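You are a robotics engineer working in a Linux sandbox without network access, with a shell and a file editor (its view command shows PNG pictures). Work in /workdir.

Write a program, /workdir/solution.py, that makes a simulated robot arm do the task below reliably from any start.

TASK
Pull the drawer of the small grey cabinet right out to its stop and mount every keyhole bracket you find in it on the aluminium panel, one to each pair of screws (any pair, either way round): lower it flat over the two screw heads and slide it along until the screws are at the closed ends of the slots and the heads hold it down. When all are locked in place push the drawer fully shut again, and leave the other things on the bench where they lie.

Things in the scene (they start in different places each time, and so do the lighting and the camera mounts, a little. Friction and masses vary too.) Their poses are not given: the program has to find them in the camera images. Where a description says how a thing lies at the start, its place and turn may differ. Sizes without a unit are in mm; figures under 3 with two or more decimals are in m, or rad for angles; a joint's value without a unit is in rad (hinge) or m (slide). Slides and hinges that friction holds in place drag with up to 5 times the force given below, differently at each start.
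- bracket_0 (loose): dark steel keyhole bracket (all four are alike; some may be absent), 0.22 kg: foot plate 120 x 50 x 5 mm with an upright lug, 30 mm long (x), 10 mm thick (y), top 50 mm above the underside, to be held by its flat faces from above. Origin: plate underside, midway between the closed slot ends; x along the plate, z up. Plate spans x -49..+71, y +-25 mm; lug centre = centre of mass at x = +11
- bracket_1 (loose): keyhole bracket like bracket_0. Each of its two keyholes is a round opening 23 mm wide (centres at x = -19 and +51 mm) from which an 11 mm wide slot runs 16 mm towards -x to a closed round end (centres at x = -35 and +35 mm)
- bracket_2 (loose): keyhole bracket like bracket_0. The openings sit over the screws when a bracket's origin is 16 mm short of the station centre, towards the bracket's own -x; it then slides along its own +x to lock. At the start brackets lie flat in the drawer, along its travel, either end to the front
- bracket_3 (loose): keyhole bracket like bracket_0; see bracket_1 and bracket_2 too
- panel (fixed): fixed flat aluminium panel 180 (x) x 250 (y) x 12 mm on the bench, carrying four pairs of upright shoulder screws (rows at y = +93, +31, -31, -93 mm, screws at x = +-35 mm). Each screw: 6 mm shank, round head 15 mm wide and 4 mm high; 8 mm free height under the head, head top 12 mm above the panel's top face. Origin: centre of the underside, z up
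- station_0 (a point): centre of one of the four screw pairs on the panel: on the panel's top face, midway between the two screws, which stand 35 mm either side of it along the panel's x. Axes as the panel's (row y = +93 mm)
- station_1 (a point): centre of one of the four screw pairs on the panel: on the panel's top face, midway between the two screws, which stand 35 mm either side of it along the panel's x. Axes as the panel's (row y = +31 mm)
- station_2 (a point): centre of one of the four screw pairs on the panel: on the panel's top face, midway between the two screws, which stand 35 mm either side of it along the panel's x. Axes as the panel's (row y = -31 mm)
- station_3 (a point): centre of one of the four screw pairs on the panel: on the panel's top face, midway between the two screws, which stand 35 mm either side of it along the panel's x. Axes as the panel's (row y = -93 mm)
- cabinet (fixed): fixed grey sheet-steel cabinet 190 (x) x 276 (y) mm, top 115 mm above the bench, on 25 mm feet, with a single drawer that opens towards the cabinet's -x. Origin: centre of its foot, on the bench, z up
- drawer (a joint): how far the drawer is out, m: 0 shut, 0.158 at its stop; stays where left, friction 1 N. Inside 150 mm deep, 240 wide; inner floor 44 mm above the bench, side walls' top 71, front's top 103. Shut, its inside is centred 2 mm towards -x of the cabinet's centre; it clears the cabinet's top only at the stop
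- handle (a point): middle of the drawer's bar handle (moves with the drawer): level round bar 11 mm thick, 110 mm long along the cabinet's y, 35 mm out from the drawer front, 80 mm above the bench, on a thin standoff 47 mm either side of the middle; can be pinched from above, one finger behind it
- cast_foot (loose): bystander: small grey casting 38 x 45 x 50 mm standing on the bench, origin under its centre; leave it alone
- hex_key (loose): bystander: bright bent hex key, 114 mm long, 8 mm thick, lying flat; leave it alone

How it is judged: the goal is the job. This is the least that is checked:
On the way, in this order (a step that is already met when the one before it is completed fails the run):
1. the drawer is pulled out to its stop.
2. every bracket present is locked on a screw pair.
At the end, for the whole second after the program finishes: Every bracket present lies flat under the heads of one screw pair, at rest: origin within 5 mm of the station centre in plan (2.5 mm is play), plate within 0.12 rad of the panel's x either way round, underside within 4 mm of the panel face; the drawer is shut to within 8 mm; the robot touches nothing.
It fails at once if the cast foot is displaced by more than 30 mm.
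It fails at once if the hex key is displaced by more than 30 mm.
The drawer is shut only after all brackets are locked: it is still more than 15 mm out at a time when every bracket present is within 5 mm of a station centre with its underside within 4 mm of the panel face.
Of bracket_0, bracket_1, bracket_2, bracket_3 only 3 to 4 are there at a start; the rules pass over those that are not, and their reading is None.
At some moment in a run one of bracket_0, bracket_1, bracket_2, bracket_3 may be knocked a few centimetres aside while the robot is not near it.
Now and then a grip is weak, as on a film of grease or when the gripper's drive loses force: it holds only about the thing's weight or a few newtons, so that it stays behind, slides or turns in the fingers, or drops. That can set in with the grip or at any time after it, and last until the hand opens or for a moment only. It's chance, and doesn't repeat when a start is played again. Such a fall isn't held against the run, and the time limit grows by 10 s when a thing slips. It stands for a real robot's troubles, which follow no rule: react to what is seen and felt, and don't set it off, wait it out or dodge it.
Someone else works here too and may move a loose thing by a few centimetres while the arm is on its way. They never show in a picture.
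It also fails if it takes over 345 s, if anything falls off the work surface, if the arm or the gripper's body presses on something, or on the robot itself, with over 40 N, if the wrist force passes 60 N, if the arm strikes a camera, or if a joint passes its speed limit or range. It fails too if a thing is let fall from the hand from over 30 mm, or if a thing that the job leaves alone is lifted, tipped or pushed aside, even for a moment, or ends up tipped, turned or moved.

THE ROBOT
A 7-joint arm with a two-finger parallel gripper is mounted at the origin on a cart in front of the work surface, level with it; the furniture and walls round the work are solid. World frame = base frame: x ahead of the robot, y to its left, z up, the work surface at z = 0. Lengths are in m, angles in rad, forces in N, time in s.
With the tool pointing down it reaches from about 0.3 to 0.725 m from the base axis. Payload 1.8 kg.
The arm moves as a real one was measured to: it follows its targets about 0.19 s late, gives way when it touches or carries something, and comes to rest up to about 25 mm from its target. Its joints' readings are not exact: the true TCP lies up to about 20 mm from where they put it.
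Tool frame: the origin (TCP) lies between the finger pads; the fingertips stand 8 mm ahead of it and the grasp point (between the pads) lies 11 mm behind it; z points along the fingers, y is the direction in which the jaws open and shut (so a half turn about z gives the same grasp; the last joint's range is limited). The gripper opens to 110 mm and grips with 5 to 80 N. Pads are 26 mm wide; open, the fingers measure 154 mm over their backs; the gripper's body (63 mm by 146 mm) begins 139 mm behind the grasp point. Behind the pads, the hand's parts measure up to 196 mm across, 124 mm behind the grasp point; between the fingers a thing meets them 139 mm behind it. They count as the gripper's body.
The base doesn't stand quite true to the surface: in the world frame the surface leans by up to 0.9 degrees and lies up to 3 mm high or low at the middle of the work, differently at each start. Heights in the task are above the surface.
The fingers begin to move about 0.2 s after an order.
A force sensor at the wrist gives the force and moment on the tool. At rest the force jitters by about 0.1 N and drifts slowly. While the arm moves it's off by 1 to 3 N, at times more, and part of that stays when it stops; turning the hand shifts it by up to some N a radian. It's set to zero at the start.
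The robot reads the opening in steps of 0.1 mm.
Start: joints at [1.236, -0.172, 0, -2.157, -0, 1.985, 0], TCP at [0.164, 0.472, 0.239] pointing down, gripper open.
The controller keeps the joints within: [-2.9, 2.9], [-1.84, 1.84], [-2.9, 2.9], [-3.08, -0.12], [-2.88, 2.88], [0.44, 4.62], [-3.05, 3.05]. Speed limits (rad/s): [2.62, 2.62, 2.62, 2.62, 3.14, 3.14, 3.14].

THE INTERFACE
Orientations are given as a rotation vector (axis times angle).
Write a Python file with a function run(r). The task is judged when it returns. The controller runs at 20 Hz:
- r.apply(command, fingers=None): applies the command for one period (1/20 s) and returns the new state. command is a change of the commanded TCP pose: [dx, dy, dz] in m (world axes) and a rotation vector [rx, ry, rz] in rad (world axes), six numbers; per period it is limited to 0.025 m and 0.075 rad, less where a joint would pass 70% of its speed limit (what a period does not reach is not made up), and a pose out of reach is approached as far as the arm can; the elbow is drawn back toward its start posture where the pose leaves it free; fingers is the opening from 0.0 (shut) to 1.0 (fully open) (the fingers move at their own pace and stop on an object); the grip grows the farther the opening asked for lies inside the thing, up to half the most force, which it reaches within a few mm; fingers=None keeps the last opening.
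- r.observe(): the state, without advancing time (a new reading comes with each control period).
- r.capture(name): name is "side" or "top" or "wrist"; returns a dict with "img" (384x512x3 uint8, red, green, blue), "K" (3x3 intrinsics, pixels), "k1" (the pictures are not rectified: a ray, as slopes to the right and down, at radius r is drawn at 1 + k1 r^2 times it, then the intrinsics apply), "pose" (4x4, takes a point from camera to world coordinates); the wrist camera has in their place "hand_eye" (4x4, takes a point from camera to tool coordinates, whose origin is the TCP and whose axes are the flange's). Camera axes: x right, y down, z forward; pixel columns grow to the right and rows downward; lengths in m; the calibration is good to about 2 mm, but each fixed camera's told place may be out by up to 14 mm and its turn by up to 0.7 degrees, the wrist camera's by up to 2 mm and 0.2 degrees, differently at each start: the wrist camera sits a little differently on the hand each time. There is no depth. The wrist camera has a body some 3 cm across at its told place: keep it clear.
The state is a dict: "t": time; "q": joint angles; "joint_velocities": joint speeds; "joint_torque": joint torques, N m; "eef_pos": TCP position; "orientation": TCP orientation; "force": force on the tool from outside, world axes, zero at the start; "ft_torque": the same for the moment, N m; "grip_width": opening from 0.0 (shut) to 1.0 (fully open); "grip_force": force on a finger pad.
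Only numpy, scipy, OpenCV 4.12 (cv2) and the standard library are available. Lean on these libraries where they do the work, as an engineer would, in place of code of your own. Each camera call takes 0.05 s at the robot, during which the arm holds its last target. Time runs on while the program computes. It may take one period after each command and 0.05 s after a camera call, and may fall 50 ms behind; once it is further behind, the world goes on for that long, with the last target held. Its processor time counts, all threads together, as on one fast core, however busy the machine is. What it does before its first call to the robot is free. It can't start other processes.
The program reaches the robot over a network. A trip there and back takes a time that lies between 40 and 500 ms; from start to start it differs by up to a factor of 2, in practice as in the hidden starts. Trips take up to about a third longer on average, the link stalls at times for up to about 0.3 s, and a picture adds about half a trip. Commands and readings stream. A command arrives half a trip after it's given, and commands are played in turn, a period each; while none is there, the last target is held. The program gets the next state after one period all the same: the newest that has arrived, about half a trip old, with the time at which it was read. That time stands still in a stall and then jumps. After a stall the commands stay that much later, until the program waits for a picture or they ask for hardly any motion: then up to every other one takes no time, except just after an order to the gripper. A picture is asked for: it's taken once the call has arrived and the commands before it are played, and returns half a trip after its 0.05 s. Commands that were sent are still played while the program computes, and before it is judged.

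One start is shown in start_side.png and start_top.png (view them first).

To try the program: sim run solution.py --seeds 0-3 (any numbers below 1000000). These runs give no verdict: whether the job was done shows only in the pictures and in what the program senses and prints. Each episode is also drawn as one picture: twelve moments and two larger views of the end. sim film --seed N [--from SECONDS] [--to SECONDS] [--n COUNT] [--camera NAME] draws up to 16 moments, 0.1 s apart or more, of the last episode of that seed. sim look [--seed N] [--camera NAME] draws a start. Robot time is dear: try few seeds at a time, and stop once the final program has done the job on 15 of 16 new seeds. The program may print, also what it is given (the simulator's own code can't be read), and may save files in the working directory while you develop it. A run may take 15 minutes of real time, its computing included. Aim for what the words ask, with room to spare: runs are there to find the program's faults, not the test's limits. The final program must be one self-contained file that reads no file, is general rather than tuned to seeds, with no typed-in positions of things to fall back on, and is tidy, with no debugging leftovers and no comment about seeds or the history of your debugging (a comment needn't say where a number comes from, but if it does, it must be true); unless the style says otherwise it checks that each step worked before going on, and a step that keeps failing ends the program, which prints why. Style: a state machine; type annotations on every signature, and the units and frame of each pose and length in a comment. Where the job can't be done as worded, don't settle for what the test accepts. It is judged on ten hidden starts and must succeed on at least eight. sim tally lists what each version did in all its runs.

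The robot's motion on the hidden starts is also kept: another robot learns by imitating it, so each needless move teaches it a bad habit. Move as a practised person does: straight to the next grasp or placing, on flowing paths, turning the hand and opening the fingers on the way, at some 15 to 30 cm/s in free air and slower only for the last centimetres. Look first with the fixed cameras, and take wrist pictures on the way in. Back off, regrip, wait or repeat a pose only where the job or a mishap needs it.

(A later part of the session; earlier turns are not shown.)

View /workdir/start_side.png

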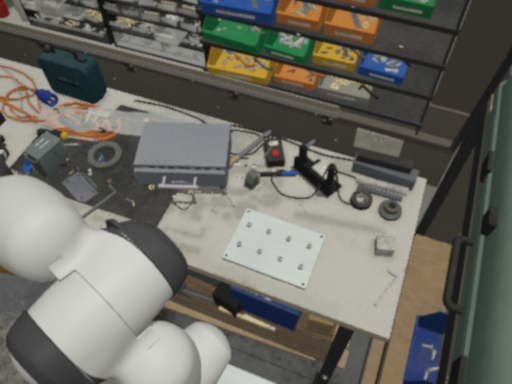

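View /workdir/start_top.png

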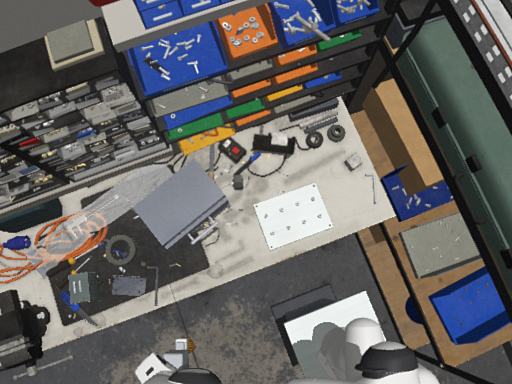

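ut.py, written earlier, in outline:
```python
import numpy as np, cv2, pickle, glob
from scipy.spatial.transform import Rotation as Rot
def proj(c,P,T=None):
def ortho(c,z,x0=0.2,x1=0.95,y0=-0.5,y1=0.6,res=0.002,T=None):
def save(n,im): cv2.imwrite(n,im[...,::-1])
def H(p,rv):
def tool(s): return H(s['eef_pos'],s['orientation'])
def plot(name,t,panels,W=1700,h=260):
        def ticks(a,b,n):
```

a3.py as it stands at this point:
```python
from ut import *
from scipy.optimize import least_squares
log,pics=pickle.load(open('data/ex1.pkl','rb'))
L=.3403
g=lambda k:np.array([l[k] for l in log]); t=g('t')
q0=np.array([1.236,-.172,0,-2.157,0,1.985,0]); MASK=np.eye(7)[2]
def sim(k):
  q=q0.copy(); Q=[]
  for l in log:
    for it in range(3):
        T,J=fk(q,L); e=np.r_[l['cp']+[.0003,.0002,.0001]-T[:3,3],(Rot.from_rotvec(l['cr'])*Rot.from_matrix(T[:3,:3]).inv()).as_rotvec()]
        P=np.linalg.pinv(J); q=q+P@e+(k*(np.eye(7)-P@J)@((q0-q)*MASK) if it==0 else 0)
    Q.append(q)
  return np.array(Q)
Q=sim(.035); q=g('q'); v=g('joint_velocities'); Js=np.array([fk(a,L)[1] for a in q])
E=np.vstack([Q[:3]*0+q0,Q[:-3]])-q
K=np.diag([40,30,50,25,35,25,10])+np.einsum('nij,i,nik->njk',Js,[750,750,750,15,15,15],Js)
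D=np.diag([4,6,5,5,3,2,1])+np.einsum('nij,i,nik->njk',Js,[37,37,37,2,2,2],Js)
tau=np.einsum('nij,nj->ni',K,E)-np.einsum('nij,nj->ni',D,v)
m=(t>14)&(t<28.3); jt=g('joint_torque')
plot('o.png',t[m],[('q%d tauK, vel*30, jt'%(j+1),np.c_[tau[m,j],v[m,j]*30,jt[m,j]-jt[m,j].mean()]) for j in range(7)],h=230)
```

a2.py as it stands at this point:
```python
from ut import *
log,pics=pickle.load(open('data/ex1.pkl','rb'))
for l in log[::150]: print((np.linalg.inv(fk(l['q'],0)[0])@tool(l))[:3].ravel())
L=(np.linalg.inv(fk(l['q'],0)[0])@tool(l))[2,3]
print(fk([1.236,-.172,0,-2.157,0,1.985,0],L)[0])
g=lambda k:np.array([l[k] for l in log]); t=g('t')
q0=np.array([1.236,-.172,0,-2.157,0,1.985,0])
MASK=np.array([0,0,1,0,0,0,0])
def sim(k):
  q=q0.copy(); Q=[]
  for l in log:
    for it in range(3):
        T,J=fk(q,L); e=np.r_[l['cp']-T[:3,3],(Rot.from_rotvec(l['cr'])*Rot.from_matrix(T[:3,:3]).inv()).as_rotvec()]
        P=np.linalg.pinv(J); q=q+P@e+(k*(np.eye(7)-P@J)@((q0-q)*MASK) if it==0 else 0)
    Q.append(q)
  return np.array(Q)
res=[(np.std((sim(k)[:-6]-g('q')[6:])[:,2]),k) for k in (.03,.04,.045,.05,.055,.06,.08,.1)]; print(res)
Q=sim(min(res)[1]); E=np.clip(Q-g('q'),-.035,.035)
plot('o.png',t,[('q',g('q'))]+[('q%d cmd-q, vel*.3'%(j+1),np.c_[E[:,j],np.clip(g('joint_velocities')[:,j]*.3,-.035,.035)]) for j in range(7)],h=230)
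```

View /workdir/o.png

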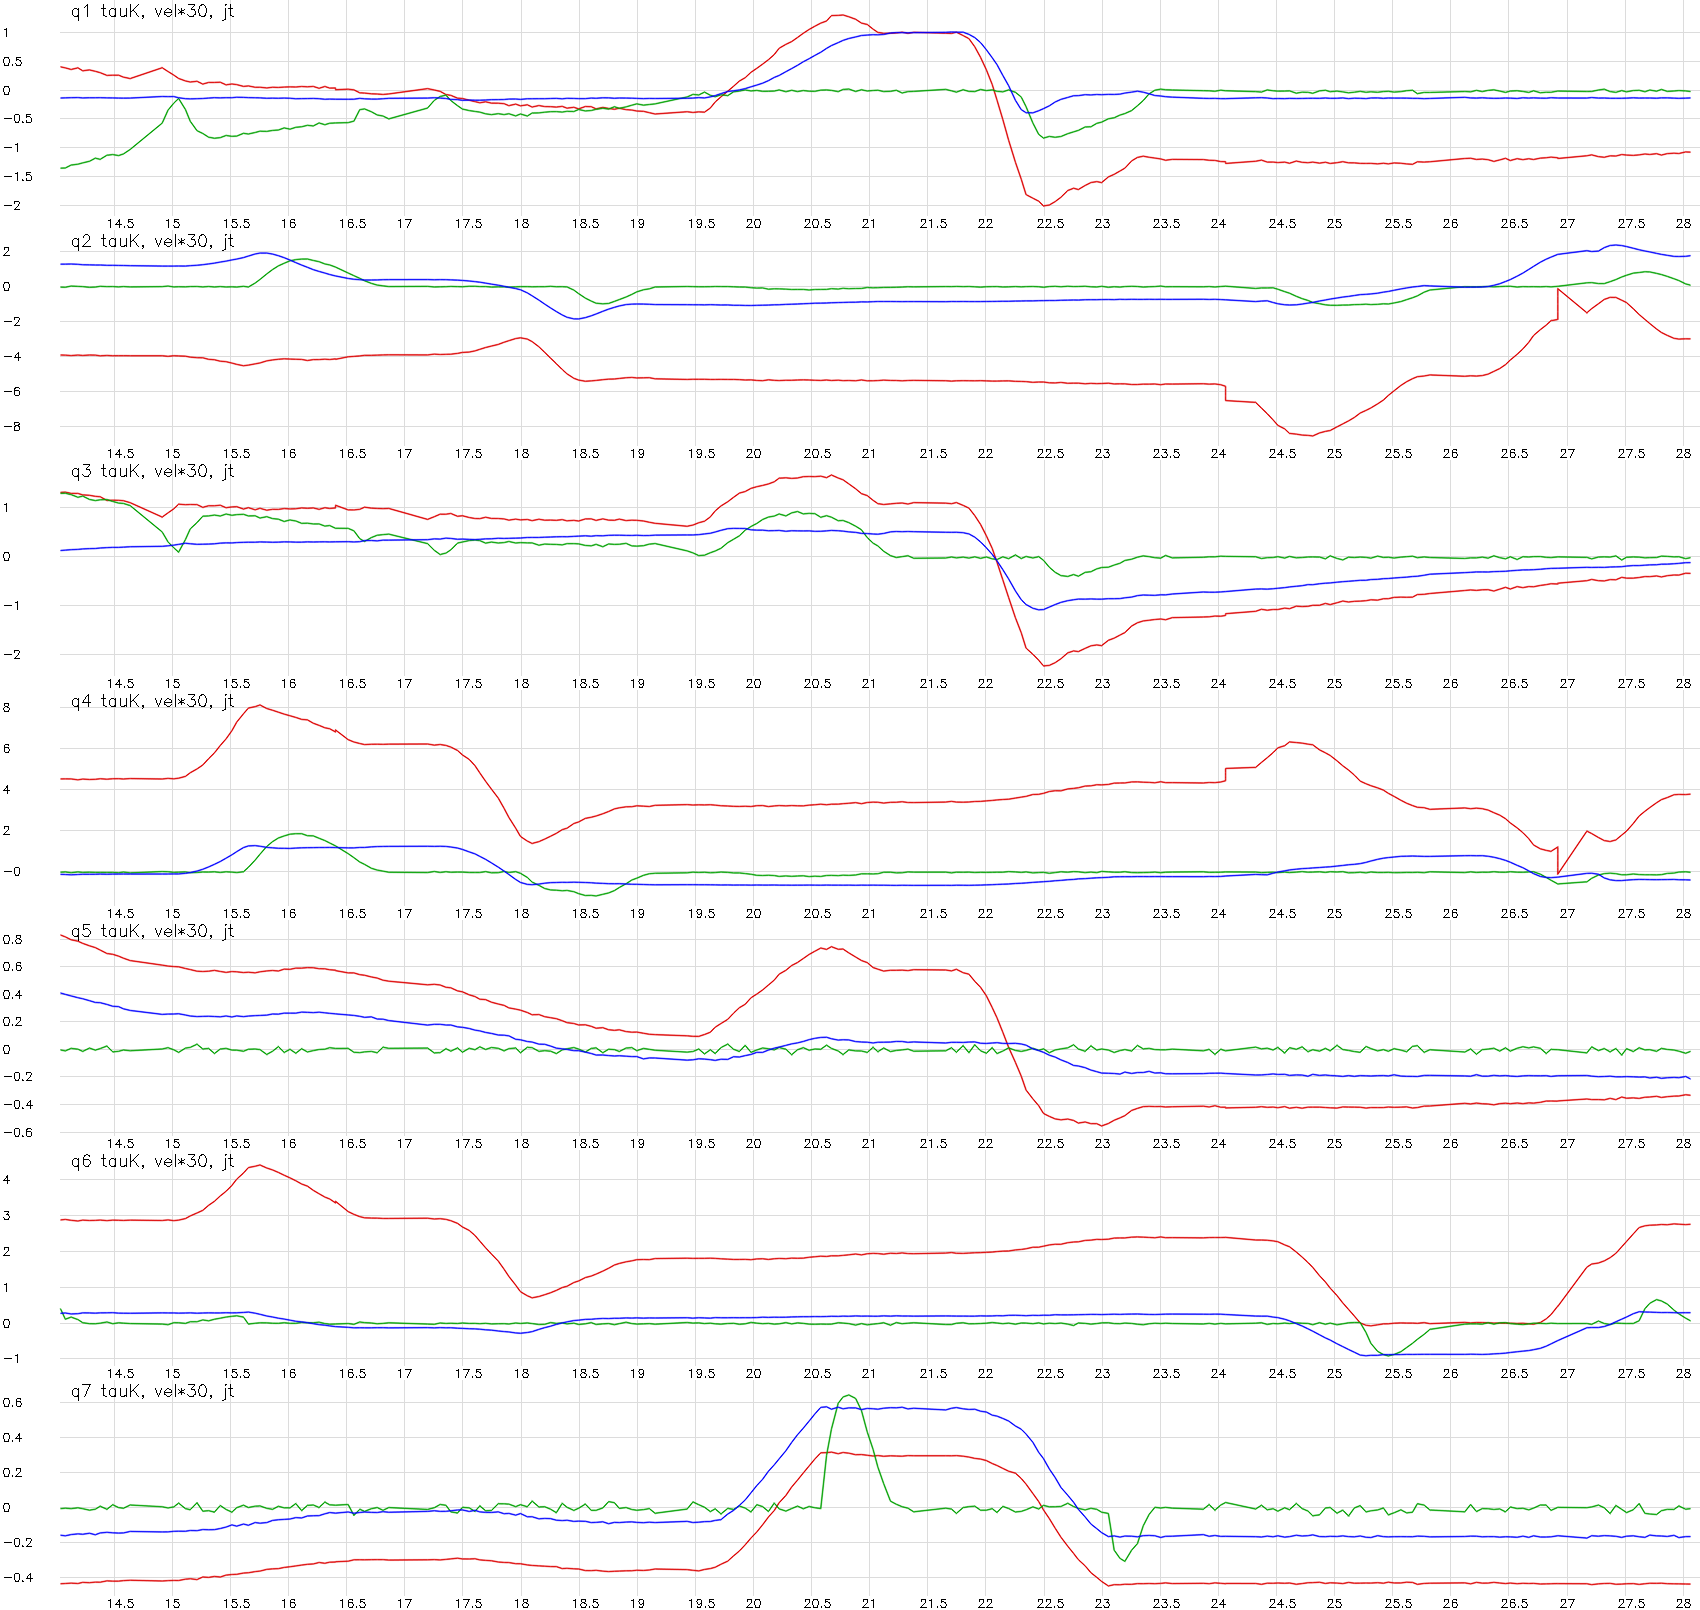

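```bash
cd /workdir; cat >> ut.py <<'E'
def frames(q):
    T=np.eye(4); o=[]
    for (a,d,al),th in zip(DH,q):
        ca,sa=(1,0) if al==0 else (0,al); c,s=np.cos(th),np.sin(th)
        T=T@np.array([[c,-s,0,a],[s*ca,c*ca,-sa,-d*sa],[s*sa,c*sa,ca,d*ca],[0,0,0,1]]); o.append(T)
    return o
def greg(q):
    F=frames(q); Y=np.zeros((7,28))
    for j in range(7):
        w=np.cross([0,0,9.81],F[j][:3,2])
        for i in range(j,7):
            Y[j,4*i]=w@(F[i][:3,3]-F[j][:3,3]); Y[j,4*i+1:4*i+4]=w@F[i][:3,:3]
    return Y
E
sed -i '/^Q=sim/,$d' a3.py; cat >> a3.py <<'E'
q=g('q'); v=g('joint_velocities'); jt=g('joint_torque'); Y=np.array([greg(a) for a in q])
cp=g('cp'); st=np.array([i>8 and np.abs(cp[i]-cp[i-5]).max()<1e-4 and abs(t[i]-t[i-5]-.25)<.03 for i in range(len(t))])
for k in (.03,.033,.035,.037,.04):
 Q=sim(k)
 for LL in (.107,.21):
  E=np.vstack([Q[:3]*0+q0,Q[:-3]])-q
  Js=np.array([fk(a,LL)[1] for a in q])
  Kl=np.einsum('nij,nik,nk->nj',Js[:,:3],Js[:,:3],E); Kr=np.einsum('nij,nik,nk->nj',Js[:,3:],Js[:,3:],E)
  A=np.concatenate([E[:,:,None]*np.eye(7),Kl[...,None],Kr[...,None],(-v*[4,6,5,5,3,2,1])[...,None],Y],2)
  x=np.linalg.lstsq(A[st].reshape(-1,A.shape[2]),jt[st].ravel(),rcond=1e-7)[0]
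  print(k,LL,x[:10].round(1),(A[st]@x-jt[st]).std(0))
Q=sim(.035);E=np.vstack([Q[:3]*0+q0,Q[:-3]])-q; Js=np.array([fk(a)[1] for a in q])
K=np.diag([40,30,50,25,35,25,10])+np.einsum('nij,i,nik->njk',Js,[400,400,400,15,15,15],Js)
D=np.diag([4,6,5,5,3,2,1])+np.einsum('nij,i,nik->njk',Js,[37,37,37,2,2,2],Js)
tau=np.einsum('nij,nj->ni',K,E)-np.einsum('nij,nj->ni',D,v)
x=np.linalg.lstsq(Y[st].reshape(-1,28),(jt-tau)[st].ravel(),rcond=1e-4)[0]; fr=jt-Y@x
plot('o.png',t,[('q%d tauK, vel*30, jt'%(j+1),np.c_[np.clip(tau[:,j],fr[:,j].min(),fr[:,j].max()),np.clip(v[:,j]*10,-.3,.3),fr[:,j]]) for j in range(7)],h=230)
E
python3 a3.py
```

View /workdir/o.png

```text
0.03 0.107 [-18.1  46.5  -0.5  28.3  39.7  31.9  21.2 109.2 -15.1  -1.4] [0.4303 0.2106 0.4888 0.132  0.1727 0.1186 0.1588]
0.03 0.21 [-16.   50.8  -0.1  27.7  46.6  33.2  23.   73.  -18.6  -1.5] [0.4308 0.2137 0.4832 0.1468 0.1838 0.1179 0.1715]
0.033 0.107 [ 32.5  53.4  40.3  29.3  71.5  35.2  21.6  59.  -13.2  -0.3] [0.3389 0.1771 0.38   0.1371 0.1551 0.1228 0.1318]
0.033 0.21 [ 34.1  54.6  39.8  28.5  75.6  34.9  21.8  61.6 -13.6  -0.3] [0.3418 0.1718 0.3814 0.1374 0.1508 0.1098 0.1326]
0.035 0.107 [ 65.1  53.9  53.3  29.8  76.7  35.4  16.3 124.6   1.    2.1] [0.3549 0.1363 0.2618 0.1188 0.0931 0.0858 0.0601]
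0.035 0.21 [ 67.1  56.8  53.8  28.2  84.8  35.2  17.3 125.   -0.6   2.2] [0.3513 0.1288 0.2669 0.1162 0.0949 0.065  0.0658]
0.037 0.107 [ 59.9  51.1  49.   29.6  66.   34.2  15.1 187.2   5.6   3.2] [0.3064 0.1428 0.1999 0.1143 0.0759 0.0648 0.0584]
0.037 0.21 [ 60.7  56.5  49.3  27.4  76.   34.7  17.3 168.5   1.6   3.2] [0.3045 0.1398 0.2061 0.1129 0.0904 0.056  0.069 ]
0.04 0.107 [ 44.5  48.4  36.9  29.   50.5  33.   15.2 226.9   6.1   3.4] [0.3032 0.1418 0.1927 0.1098 0.0825 0.0545 0.0638]
0.04 0.21 [ 44.2  55.8  36.6  26.6  59.6  34.2  18.4 188.6   0.1   3.3] [0.3165 0.1377 0.2001 0.1094 0.109  0.0582 0.0786]
```

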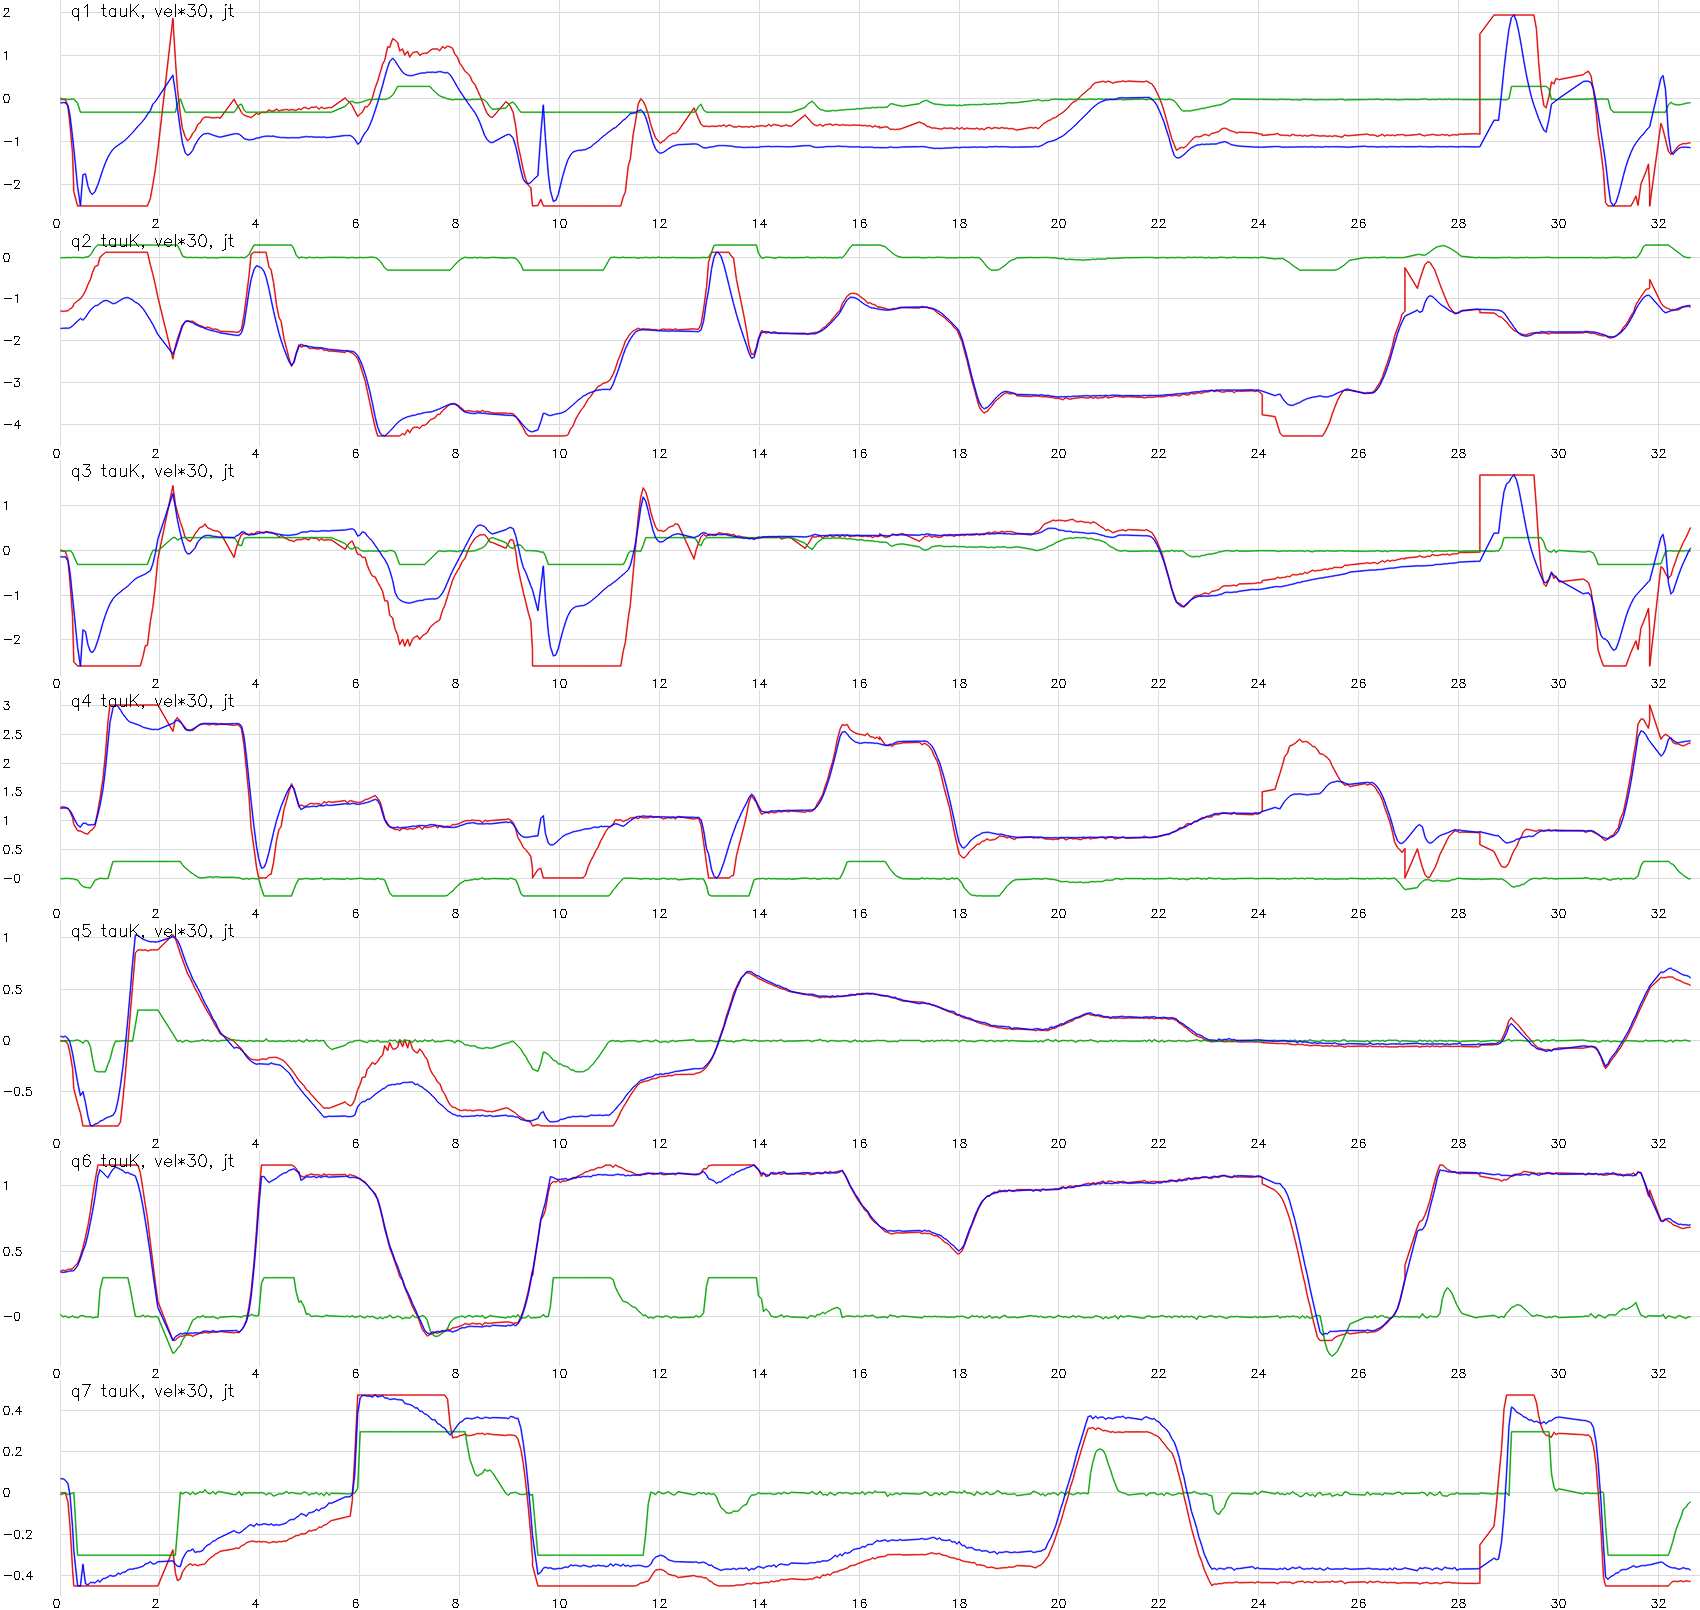

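```bash
cd /workdir; mkdir -p src; cat > src/10_arm.py <<'E'
# ---------------------------------------------------------------- poses

def pose(position: Vec = (0.0, 0.0, 0.0), rotvec: Vec = (0.0, 0.0, 0.0)) -> Array:
    """4x4 pose from a position (m) and a rotation vector (rad) in the same parent frame."""
    result = np.eye(4)
    result[:3, :3] = cv2.Rodrigues(np.asarray(rotvec, float))[0]
    result[:3, 3] = position
    return result


def rotvec_of(frame: Array) -> Array:
    """Rotation vector (rad, parent frame) of a pose or a rotation matrix."""
    return Rotation.from_matrix(frame[:3, :3]).as_rotvec()


def twist_between(start: Array, end: Array) -> Array:
    """Shift (m) and turn (rad), in the parent frame's axes, that take one pose to another."""
    return np.r_[end[:3, 3] - start[:3, 3], rotvec_of(end[:3, :3] @ start[:3, :3].T)]


def twisted(frame: Array, twist: Array) -> Array:
    """The pose after a shift (m) and a turn about its origin (rad), in the parent frame's axes."""
    result = pose(frame[:3, 3] + twist[:3], twist[3:])
    result[:3, :3] = result[:3, :3] @ frame[:3, :3]
    return result


def shifted(frame: Array, shift: Vec) -> Array:
    """The pose after a shift (m, parent frame)."""
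    return pose(shift) @ frame


def transform(frame: Array, points: Array) -> Array:
    """Points (m) given in a frame, expressed in that frame's parent."""
    return points @ frame[:3, :3].T + frame[:3, 3]


# ---------------------------------------------------------------- arm

PERIOD = 0.05                                                    # s
FULL_OPENING = 0.110                                             # m
START_JOINTS = np.array([1.236, -0.172, 0, -2.157, 0, 1.985, 0])  # rad
# Modified Denavit-Hartenberg rows: a (m), d (m), sine of the link twist.
LINKS = ((0, 0.333, 0), (0, 0, -1), (0, 0.316, 1), (0.0825, 0, 1),
         (-0.0825, 0.384, -1), (0, 0, 1), (0.088, 0.3403, 1))
FLANGE_BEHIND_TCP = 0.2333                                       # m, along the tool's z
# The arm acts as springs at the joints and at the flange, with dry friction in the joints.
JOINT_STIFFNESS = np.diag([40.0, 30, 50, 25, 35, 25, 10])        # N m / rad
FLANGE_STIFFNESS = np.diag([400.0, 400, 400, 15, 15, 15])        # N / m and N m / rad
JOINT_FRICTION = np.array([0.75, 0.9, 0.62, 0.74, 0.76, 0.53, 0.32])  # N m, the share made up for
HAND_SAG = 4.2                                                   # N, weight the springs carry
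ELBOW_PULL = 0.036                                               # share of joint 3 undone per period
LEVER = np.array([1, 1, 1, 0.1, 0.1, 0.1])                       # makes a twist's rad count as m


def kinematics(joints: Array) -> tuple[Array, Array, Array]:
    """TCP pose (world, m), its Jacobian and the arm's stiffness (N m / rad) at joint angles (rad)."""
    frame, axes, origins = np.eye(4), [], []
    for (a, d, sa), angle in zip(LINKS, joints):
        ca, c, s = 1 - abs(sa), np.cos(angle), np.sin(angle)
        frame = frame @ np.array([[c, -s, 0, a], [s * ca, c * ca, -sa, -d * sa],
                                  [s * sa, c * sa, ca, d * ca], [0, 0, 0, 1]])
        axes.append(frame[:3, 2])
        origins.append(frame[:3, 3])
    at_tcp, at_flange = (
        np.hstack([np.cross(axes, frame[:3, 3] - back * frame[:3, 2] - origins), axes]).T
        for back in (0.0, FLANGE_BEHIND_TCP))
    return frame, at_tcp, JOINT_STIFFNESS + at_flange.T @ FLANGE_STIFFNESS @ at_flange


@dataclass
class Leg:
    """One straight stretch of a path; it flows into the next."""
    goal: Array             # TCP pose, world, m
    speed: float = 0.27     # m/s
    overlap: float = 0.4    # s that it runs together with the leg before it


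class Arm:
    """Makes the soft, sticky arm follow a reference pose, and pushes with chosen forces."""

    def __init__(self, robot: Any) -> None:
        self.robot = robot
        self.state: dict[str, Any] = robot.observe()
        self.joints = START_JOINTS.copy()           # rad, joint angles of the reference
        self.reference = kinematics(self.joints)[0]  # where the TCP should be, world, m
        self.commanded = self.reference             # the controller's target, world, m
        self.history = deque([self.reference] * 11, maxlen=11)
        self.forces = deque([np.zeros(3)] * 4, maxlen=4)  # N, world
        self.drag = np.zeros(7)                     # -1..1, the way each joint is being urged
        self.trim = np.zeros(6)                     # learnt offset of the target, world, m and rad
        self.load = 0.0                             # N, weight carried
        self.push = np.zeros(3)                     # N, world, force to put on what is touched
        self.yielding = np.zeros((6, 6))            # projects a twist on the directions left soft
        self.opening = FULL_OPENING                 # m, asked of the fingers

    @property
    def tcp(self) -> Array:
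        """TCP pose as read, world, m."""
        return pose(self.state["eef_pos"], self.state["orientation"])

    @property
    def force(self) -> Array:
        """Smoothed force on the tool, N, world."""
        return np.mean(self.forces, axis=0)

    @property
    def width(self) -> float:
        """Opening as read, m."""
        return self.state["grip_width"] * FULL_OPENING

    def give_way(self, *directions: Array) -> None:
        """Stop correcting errors along these orthogonal unit vectors (world); none: correct all."""
        self.yielding = np.zeros((6, 6))
        for direction in directions:
            self.yielding[:3, :3] += np.outer(direction, direction)

    def error(self, wanted: Array) -> Array:
        """Twist (world, m and rad) from the TCP to a pose, without the directions left soft."""
        twist = twist_between(self.tcp, wanted)
        return twist - self.yielding @ twist

    def step(self, reference: Array) -> None:
        """Spend one period heading for a TCP pose (world, m)."""
        at, jacobian, stiffness = kinematics(self.joints)
        inverse = np.linalg.pinv(jacobian)
        motion = inverse @ twist_between(at, reference)
        motion -= ELBOW_PULL * self.joints[2] * (np.eye(7) - inverse @ jacobian)[:, 2]
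        self.joints = self.joints + motion

        # The reading is late by a varying time: compare it with the nearest recent reference.
        old, new = self.error(self.history[0]), self.error(self.history[-4])
        span = (new - old) * LEVER
        error = old + (new - old) * np.clip(-(old * LEVER) @ span / (span @ span + 1e-12), 0, 1)
        calm = 1 / (1 + span @ span / 0.02 ** 2)
        joint_error = inverse @ error
        joint_error -= np.clip(joint_error, -DEAD, DEAD)
        self.drag = np.clip(self.drag + np.clip((motion + KE * calm * joint_error) / WID, -0.5, 0.5), -1, 1)
        self.trim = np.clip(self.trim + KI * calm * error, -TRIM_LIMIT, TRIM_LIMIT)

        force = self.push + UP * (HAND_SAG + self.load)
        torque = JOINT_FRICTION * self.drag + jacobian[:3].T @ force
        target = twisted(reference, self.trim + KP * calm * error + jacobian @ np.linalg.solve(stiffness, torque))
        command = twist_between(self.commanded, target)
        command /= max(1.0, norm(command[:3]) / 0.022, norm(command[3:]) / 0.072)
        self.commanded = twisted(self.commanded, command)
        self.reference = reference
        self.history.append(reference)
        self.state = self.robot.apply(command, self.opening / FULL_OPENING)
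        self.forces.append(self.state["force"])

    def move(self, *legs: Leg, until: Callable[[], bool] = lambda: False) -> bool:
        """Follow the legs as one flowing path. False if `until` cut it short."""
        ramp = np.hanning(11)[1:-1]
        start = previous = self.reference
        parts, end = [], 0
        for leg in legs:
            twist = twist_between(previous, leg.goal)
            seconds = max(norm(twist[:3]) / leg.speed, norm(twist[3:]) / TURN_SPEED, PERIOD)
            progress = np.cumsum(np.convolve(np.ones(round(seconds / PERIOD)), ramp))
            begin = max(0, end - round(leg.overlap / PERIOD))
            parts.append((begin, twist, progress / progress[-1]))
            previous, end = leg.goal, max(end, begin + len(progress))
        for tick in range(end):
            reference = start
            for begin, twist, progress in parts:
                if tick >= begin:
                    reference = twisted(reference, twist * progress[min(tick - begin, len(progress) - 1)])
            self.step(reference)
            if until():
                return False
        return True

    def hold(self, seconds: float, until: Callable[[], bool] = lambda: False) -> bool:
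        """Keep the reference for at most this long. True as soon as `until` is met."""
        for _ in range(round(seconds / PERIOD)):
            if until():
                return True
            self.step(self.reference)
        return until()

E
cat > src/00_head.py <<'E'
from __future__ import annotations

from collections import Counter, deque
from dataclasses import dataclass
from enum import Enum, auto
from typing import Any, Callable, Sequence

import cv2
import numpy as np
from numpy.linalg import inv, norm
from scipy.spatial.transform import Rotation

Array = np.ndarray
Vec = Sequence[float] | np.ndarray
UP = np.array([0.0, 0.0, 1.0])
TURN_SPEED=1.2
TRIM_LIMIT=np.array([.015,.015,.015,.04,.04,.04])
DEAD=0.0005;KE=0.25;WID=0.002;KI=0.05;KP=0.0

E
cat > fake.py <<'E'
from ut import *
from collections import deque
ms=[4.97,.647,3.23,3.59,1.23,1.67,2.0]; cs=[[0,0,-.05],[0,-.029,0],[.028,.039,-.067],[-.053,.104,.027],[-.012,.041,-.038],[.06,-.014,-.01],[0,0,.15]]
def mass(q):
    F=frames(q); M=np.eye(7)*.15; Z=np.array([f[:3,2] for f in F]); O=np.array([f[:3,3] for f in F])
    for i in range(7):
        m=(np.arange(7)<=i)[:,None]; Jv=np.cross(Z,F[i][:3,:3]@cs[i]+O[i]-O)*m; M+=ms[i]*Jv@Jv.T+.015*(Z*m)@(Z*m).T
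    return M
class Fake:
    def __init__(s,fs=1,delay=3,sag=4.2,seed=0):
        s.q=np.array([1.236,-.172,0,-2.157,0,1.985,0]); s.qc=s.q.copy(); s.T=fk(s.q,.3403)[0]; s.v=np.zeros(7); s.t=0
        s.F=np.array([.85,1,.7,.83,.87,.6,.37])*fs; s.Q=deque([s.qc]*(delay+1)); s.sag=sag; s.f=np.zeros(7)
        s.b=np.random.default_rng(seed).normal(size=7)*[.15,.2,.15,.2,.1,.08,.06]
    def observe(s):
        T=fk(s.q,.3403)[0]; return dict(t=s.t,q=s.q.copy(),joint_velocities=s.v.copy(),eef_pos=T[:3,3],orientation=Rot.from_matrix(T[:3,:3]).as_rotvec(),force=np.zeros(3),grip_width=1)
    def apply(s,c,f=None):
        s.T[:3,3]+=c[:3]; s.T[:3,:3]=Rot.from_rotvec(c[3:]).as_matrix()@s.T[:3,:3]
        for it in range(2):
            T,J=fk(s.qc,.3403); P=np.linalg.pinv(J)
            s.qc=s.qc+P@np.r_[s.T[:3,3]-T[:3,3],Rot.from_matrix(s.T[:3,:3]@T[:3,:3].T).as_rotvec()]-(it==0)*.036*s.qc[2]*(np.eye(7)-P@J)[:,2]
        s.Q.append(s.qc); a=s.Q.popleft(); b=s.Q[0]
        J=fk(s.q)[1]; K=np.diag([40,30,50,25,35,25,10])+J.T@np.diag([400,400,400,15,15,15])@J; D=1.25*(np.diag([4,6,5,5,3,2,1])+J.T@np.diag([37,37,37,2,2,2])@J)
        M=mass(s.q); h=.0125; A=np.linalg.inv(M+h*D)
        for k in range(4):
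            v=A@(M@s.v+h*(K@(a+(b-a)*(k+1)/4-s.q)-J[2]*s.sag+s.b+s.f))
            for it in range(8):
                for j in range(7):
                    n=min(max(s.f[j]-v[j]/(h*A[j,j]),-s.F[j]),s.F[j]); v=v+A[:,j]*h*(n-s.f[j]); s.f[j]=n
            s.v=v; s.q=s.q+h*v
        s.t+=.05
        return s.observe()
E
cat > tune.py <<'E'
from fake import *
import sys
from multiprocessing import Pool
src=open('src/00_head.py').read()+open('src/10_arm.py').read()
open('armtmp.py','w').write(src)
import armtmp as S
def D(p,y): return S.pose(p,[0,0,y])@S.pose(rotvec=[np.pi,0,0])
def trial(par,fs,delay,sag,seed):
    S.__dict__.update(par); r=Fake(fs,delay,sag,seed); a=S.Arm(r); rg=np.random.default_rng(seed); out=[]
    for k in range(3):
        p=np.array([[.52,.3,.12],[.52,-.1,.08]][k%2])+rg.normal(size=3)*.02; y=rg.normal()*.2
        for legs in ([S.Leg(D(p+[0,0,.04],y)),S.Leg(D(p,y),.12)],[S.Leg(D((p:=p+rg.normal(size=3)*.003),y+.01),.05),S.Leg(D(p-[0,0,.02],y+.01),.04)]):
            a.move(*legs); E=[]
            for i in range(30):
                a.step(a.reference); e=a.error(a.reference); E.append([np.linalg.norm(e[:2])*1e3,abs(e[2])*1e3,np.linalg.norm(e[3:])*1e3])
            out.append(E)
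    return out
def ev(par):
    o=np.array([trial(par,*c) for c in[(1,3,4.2,0),(.85,4,3,1),(1.25,3,5.5,2),(1,5,4.5,3)]])
    return par,[ (o[:,k::2][:,:,[3,8,14,29],0].mean((0,1)).round(1),o[:,k::2][:,:,[8,29],0].max((0,1)).round(1),o[:,k::2][:,:,8,1:].mean((0,1)).round(1)) for k in(0,1)]
b=dict(DEAD=.0005,KE=.25,WID=.002,KI=.05,KP=0)
P=[b]+[dict(b,**{k:v}) for k,vs in dict(DEAD=[0,.001],KE=[0,.1,.5],WID=[.001,.004],KI=[.025,.08],KP=[.3,.6]).items() for v in vs]
for p,o in Pool(4).map(ev,P): print(list(p.values()),*o[0],'|',*o[1])
E
OMP_NUM_THREADS=1 python3 tune.py
```

```text
[0.0005, 0.25, 0.002, 0.05, 0] [1.2 2.  1.5 1. ] [3.2 2.2] [2.3 4.3] | [0.7 0.7 0.5 0.2] [1.3 0.5] [0.7 2.5]
[0, 0.25, 0.002, 0.05, 0] [1.2 1.9 1.5 1. ] [3.2 2.1] [2.3 4.2] | [0.6 0.7 0.5 0.2] [1.2 0.4] [0.7 2.6]
[0.001, 0.25, 0.002, 0.05, 0] [1.2 2.  1.5 1.1] [3.2 2.2] [2.2 4.2] | [0.7 0.7 0.5 0.3] [1.3 0.7] [0.7 2.4]
[0.0005, 0, 0.002, 0.05, 0] [1.3 1.8 1.5 1.2] [3.7 2.4] [2.3 5.3] | [0.9 0.8 0.6 0.4] [1.5 1.2] [2.  3.3]
[0.0005, 0.1, 0.002, 0.05, 0] [1.3 1.9 1.4 1.4] [3.6 2.3] [2.4 4.5] | [0.9 0.8 0.7 0.3] [1.4 0.6] [0.8 2.6]
[0.0005, 0.5, 0.002, 0.05, 0] [1.3 2.  1.6 1. ] [3.4 2.2] [2.  4.2] | [0.6 0.7 0.5 0.3] [1.3 0.6] [0.7 2.7]
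[0.0005, 0.25, 0.001, 0.05, 0] [1.3 1.9 1.6 1. ] [3.3 2.2] [2.  4.3] | [0.6 0.7 0.5 0.2] [1.1 0.4] [0.7 2.3]
[0.0005, 0.25, 0.004, 0.05, 0] [1.3 2.1 1.4 1.2] [3.4 2.1] [2.4 4.1] | [0.8 0.8 0.6 0.3] [1.5 1.2] [0.8 2.8]
[0.0005, 0.25, 0.002, 0.025, 0] [1.2 1.7 1.4 1.3] [3.6 3.2] [2.  4.2] | [0.8 0.9 0.8 0.5] [1.4 0.9] [0.5 2.6]
[0.0005, 0.25, 0.002, 0.08, 0] [1.3 2.3 1.7 0.8] [3.3 2.1] [2.4 4.4] | [0.9 0.7 0.4 0.2] [1.5 0.5] [1.  2.6]
[0.0005, 0.25, 0.002, 0.05, 0.3] [1.3 2.  1.2 0.8] [3.1 1.9] [2.4 3.9] | [0.6 0.7 0.5 0.3] [1.2 1.3] [0.7 2.4]
[0.0005, 0.25, 0.002, 0.05, 0.6] [1.4 2.1 1.3 1.1] [3.3 2.2] [2.5 3.7] | [0.6 0.6 0.4 0.3] [1.2 0.8] [0.4 2.3]
```

```bash
cd /workdir; cat > src/20_view.py <<'E'

# ---------------------------------------------------------------- pictures

class View:
    """A picture with its lens and the camera's pose (world, m)."""

    def __init__(self, shot: dict[str, Any], camera: Array) -> None:
        self.image = shot["img"].astype(np.float32)
        self.grey = cv2.cvtColor(self.image, cv2.COLOR_RGB2GRAY)
        self.intrinsics, self.k1, self.camera = shot["K"], shot["k1"], camera
        self.clear = np.ones(self.grey.shape, np.uint8)     # 0 where the hand blocks the view
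        if "hand_eye" in shot:
            fingers = cv2.inRange(cv2.cvtColor(shot["img"], cv2.COLOR_RGB2HSV), (10, 130, 25), (30, 255, 255))
            fingers[:int(self.intrinsics[1, 2])] = 0
            count, labels, stats, _ = cv2.connectedComponentsWithStats(fingers)
            large = (stats[:, cv2.CC_STAT_AREA] > 1500) & (np.arange(count) > 0)
            hand = np.maximum.accumulate(large[labels], axis=0)
            hand[HAND_ROW:] = True
            self.clear = cv2.erode((~hand).astype(np.uint8), np.ones((7, 7), np.uint8))

    def project(self, points: Array) -> Array:
        """Pixels (column, row) at which points (world, m) are drawn."""
        local = (points - self.camera[:3, 3]) @ self.camera[:3, :3]
        slopes = np.clip(local[..., :2] / np.maximum(local[..., 2:], 1e-3), -1.4, 1.4)
        slopes *= 1 + self.k1 * (slopes[..., :1] ** 2 + slopes[..., 1:] ** 2)
        return slopes * self.intrinsics[0, 0] + self.intrinsics[:2, 2]

    def sees(self, pixels: Array) -> Array:
        """Which pixels lie inside the picture and beside the hand."""
        return cv2.remap(self.clear, pixels[None].astype(np.float32), None, cv2.INTER_NEAREST)[0] > 0


def sample(image: Array, pixels: Array) -> Array:
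    """Interpolated image values at a 2-D grid of pixels (column, row)."""
    return cv2.remap(image, pixels.astype(np.float32), None, cv2.INTER_LINEAR, borderMode=cv2.BORDER_REPLICATE)

HAND_ROW=288
E
cat src/00_head.py src/10_arm.py src/20_view.py > vtmp.py; cat > a4.py <<'E'
from ut import *
import vtmp as S
from scipy.optimize import least_squares
log,pics=pickle.load(open('data/ex1.pkl','rb'))
V=[S.View(c,tool(c['s'])@c['hand_eye']) for c in pics]
def line(a,b,n=30): return np.linspace(a,b,n),np.tile(np.subtract(b,a)/np.linalg.norm(np.subtract(b,a)),(n,1))
def model(p):
    fx,fy,hx=p
    L=[line([-.095,-.13,.115],[-.095,.13,.115]),line([.095,.13,.115],[.095,-.13,.115]),line([-.09,.138,.115],[.09,.138,.115]),line([.09,-.138,.115],[-.09,-.138,.115]),
       line([fx,-.13,.103],[fx,.13,.103]),line([-.11,fy,.103],[-.1,fy,.103],5),line([-.1,-fy,.103],[-.11,-fy,.103],5),line([hx-.0055,-.04,.08],[hx-.0055,.05,.08]),line([hx+.0055,.04,.08],[hx+.0055,-.04,.08])]
    return np.vstack([l[0] for l in L]),np.vstack([l[1] for l in L])
# hand-picked corners to start from
pts={1:([[-.095,.138,.115],[.095,.138,.115],[.095,-.138,.115]],np.array([[544,113],[880,116],[810,583]])*1844/1818/1.8),3:([[-.095,.138,.115],[-.095,-.138,.115]],(np.array([[139,877],[738,875]])*1844/1818-[0,691])/1.8)}
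ims=[]
for i in(1,2,3):
    v=V[i]
    if i in pts: x=least_squares(lambda x:np.r_[(v.project(S.transform(S.pose(x[:3],x[3:6]),np.array(pts[i][0])))-pts[i][1]).ravel(),x[3:5]*100],[.66,.36,0,0,0,.27]).x; x=np.r_[x,-.113,.135,-.148]
    for reach in(3,2,1.5,1.5):
        P,Tn=model(x[6:]); T=S.pose(x[:3],x[3:6]); uv=v.project(S.transform(T,P)); d=v.project(S.transform(T,P+Tn*1e-3))-uv; n=np.c_[d[:,1],-d[:,0]]; n/=np.linalg.norm(n,axis=1)[:,None]
        o=np.arange(-reach,reach+.01,.25); pr=lambda k:S.sample(v.grey,uv[:,None]+n[:,None]*(o+k)[None,:,None]); G=pr(-.8)-pr(.8); G[30:120]=abs(G[30:120])
        j=G.argmax(1); m=v.sees(uv)&(G.max(1)>8)&(j>0)&(j<len(o)-1); tg=uv+n*o[j][:,None]; x0=x.copy()
        r=least_squares(lambda x:np.r_[((v.project(S.transform(S.pose(x[:3],x[3:6]),model(x[6:])[0]))-tg)*n).sum(1)[m],(x-x0)*30],x,loss='cauchy',f_scale=.4); x=r.x
    print(x,m.sum(),np.median(abs(r.fun)))
    im=cv2.resize(pics[i]['img'],None,fx=3,fy=3,interpolation=cv2.INTER_CUBIC)
    for p,k in zip(uv,m): cv2.circle(im,tuple(np.round(p*3+1).astype(int).tolist()),1,(0,255,0) if k else(255,0,0),-1)
    ims.append(im[:1050 if i==1 else 600])
save('o.png',np.vstack([ims[0],ims[2]]))
E
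python3 a4.py
```

View /workdir/o.png

```text
[ 0.6849  0.3567  0.0088 -0.0158 -0.0166  0.2817 -0.1102  0.136  -0.1462] 47 0.21569166213275423
[ 0.687   0.3644 -0.0123 -0.0106 -0.0317  0.2817 -0.111   0.1355 -0.1452] 41 0.16281209845110103
[ 0.6905  0.3598  0.0192 -0.0434 -0.035   0.2779 -0.1128  0.1362 -0.1464] 102 0.0750772195687138
```

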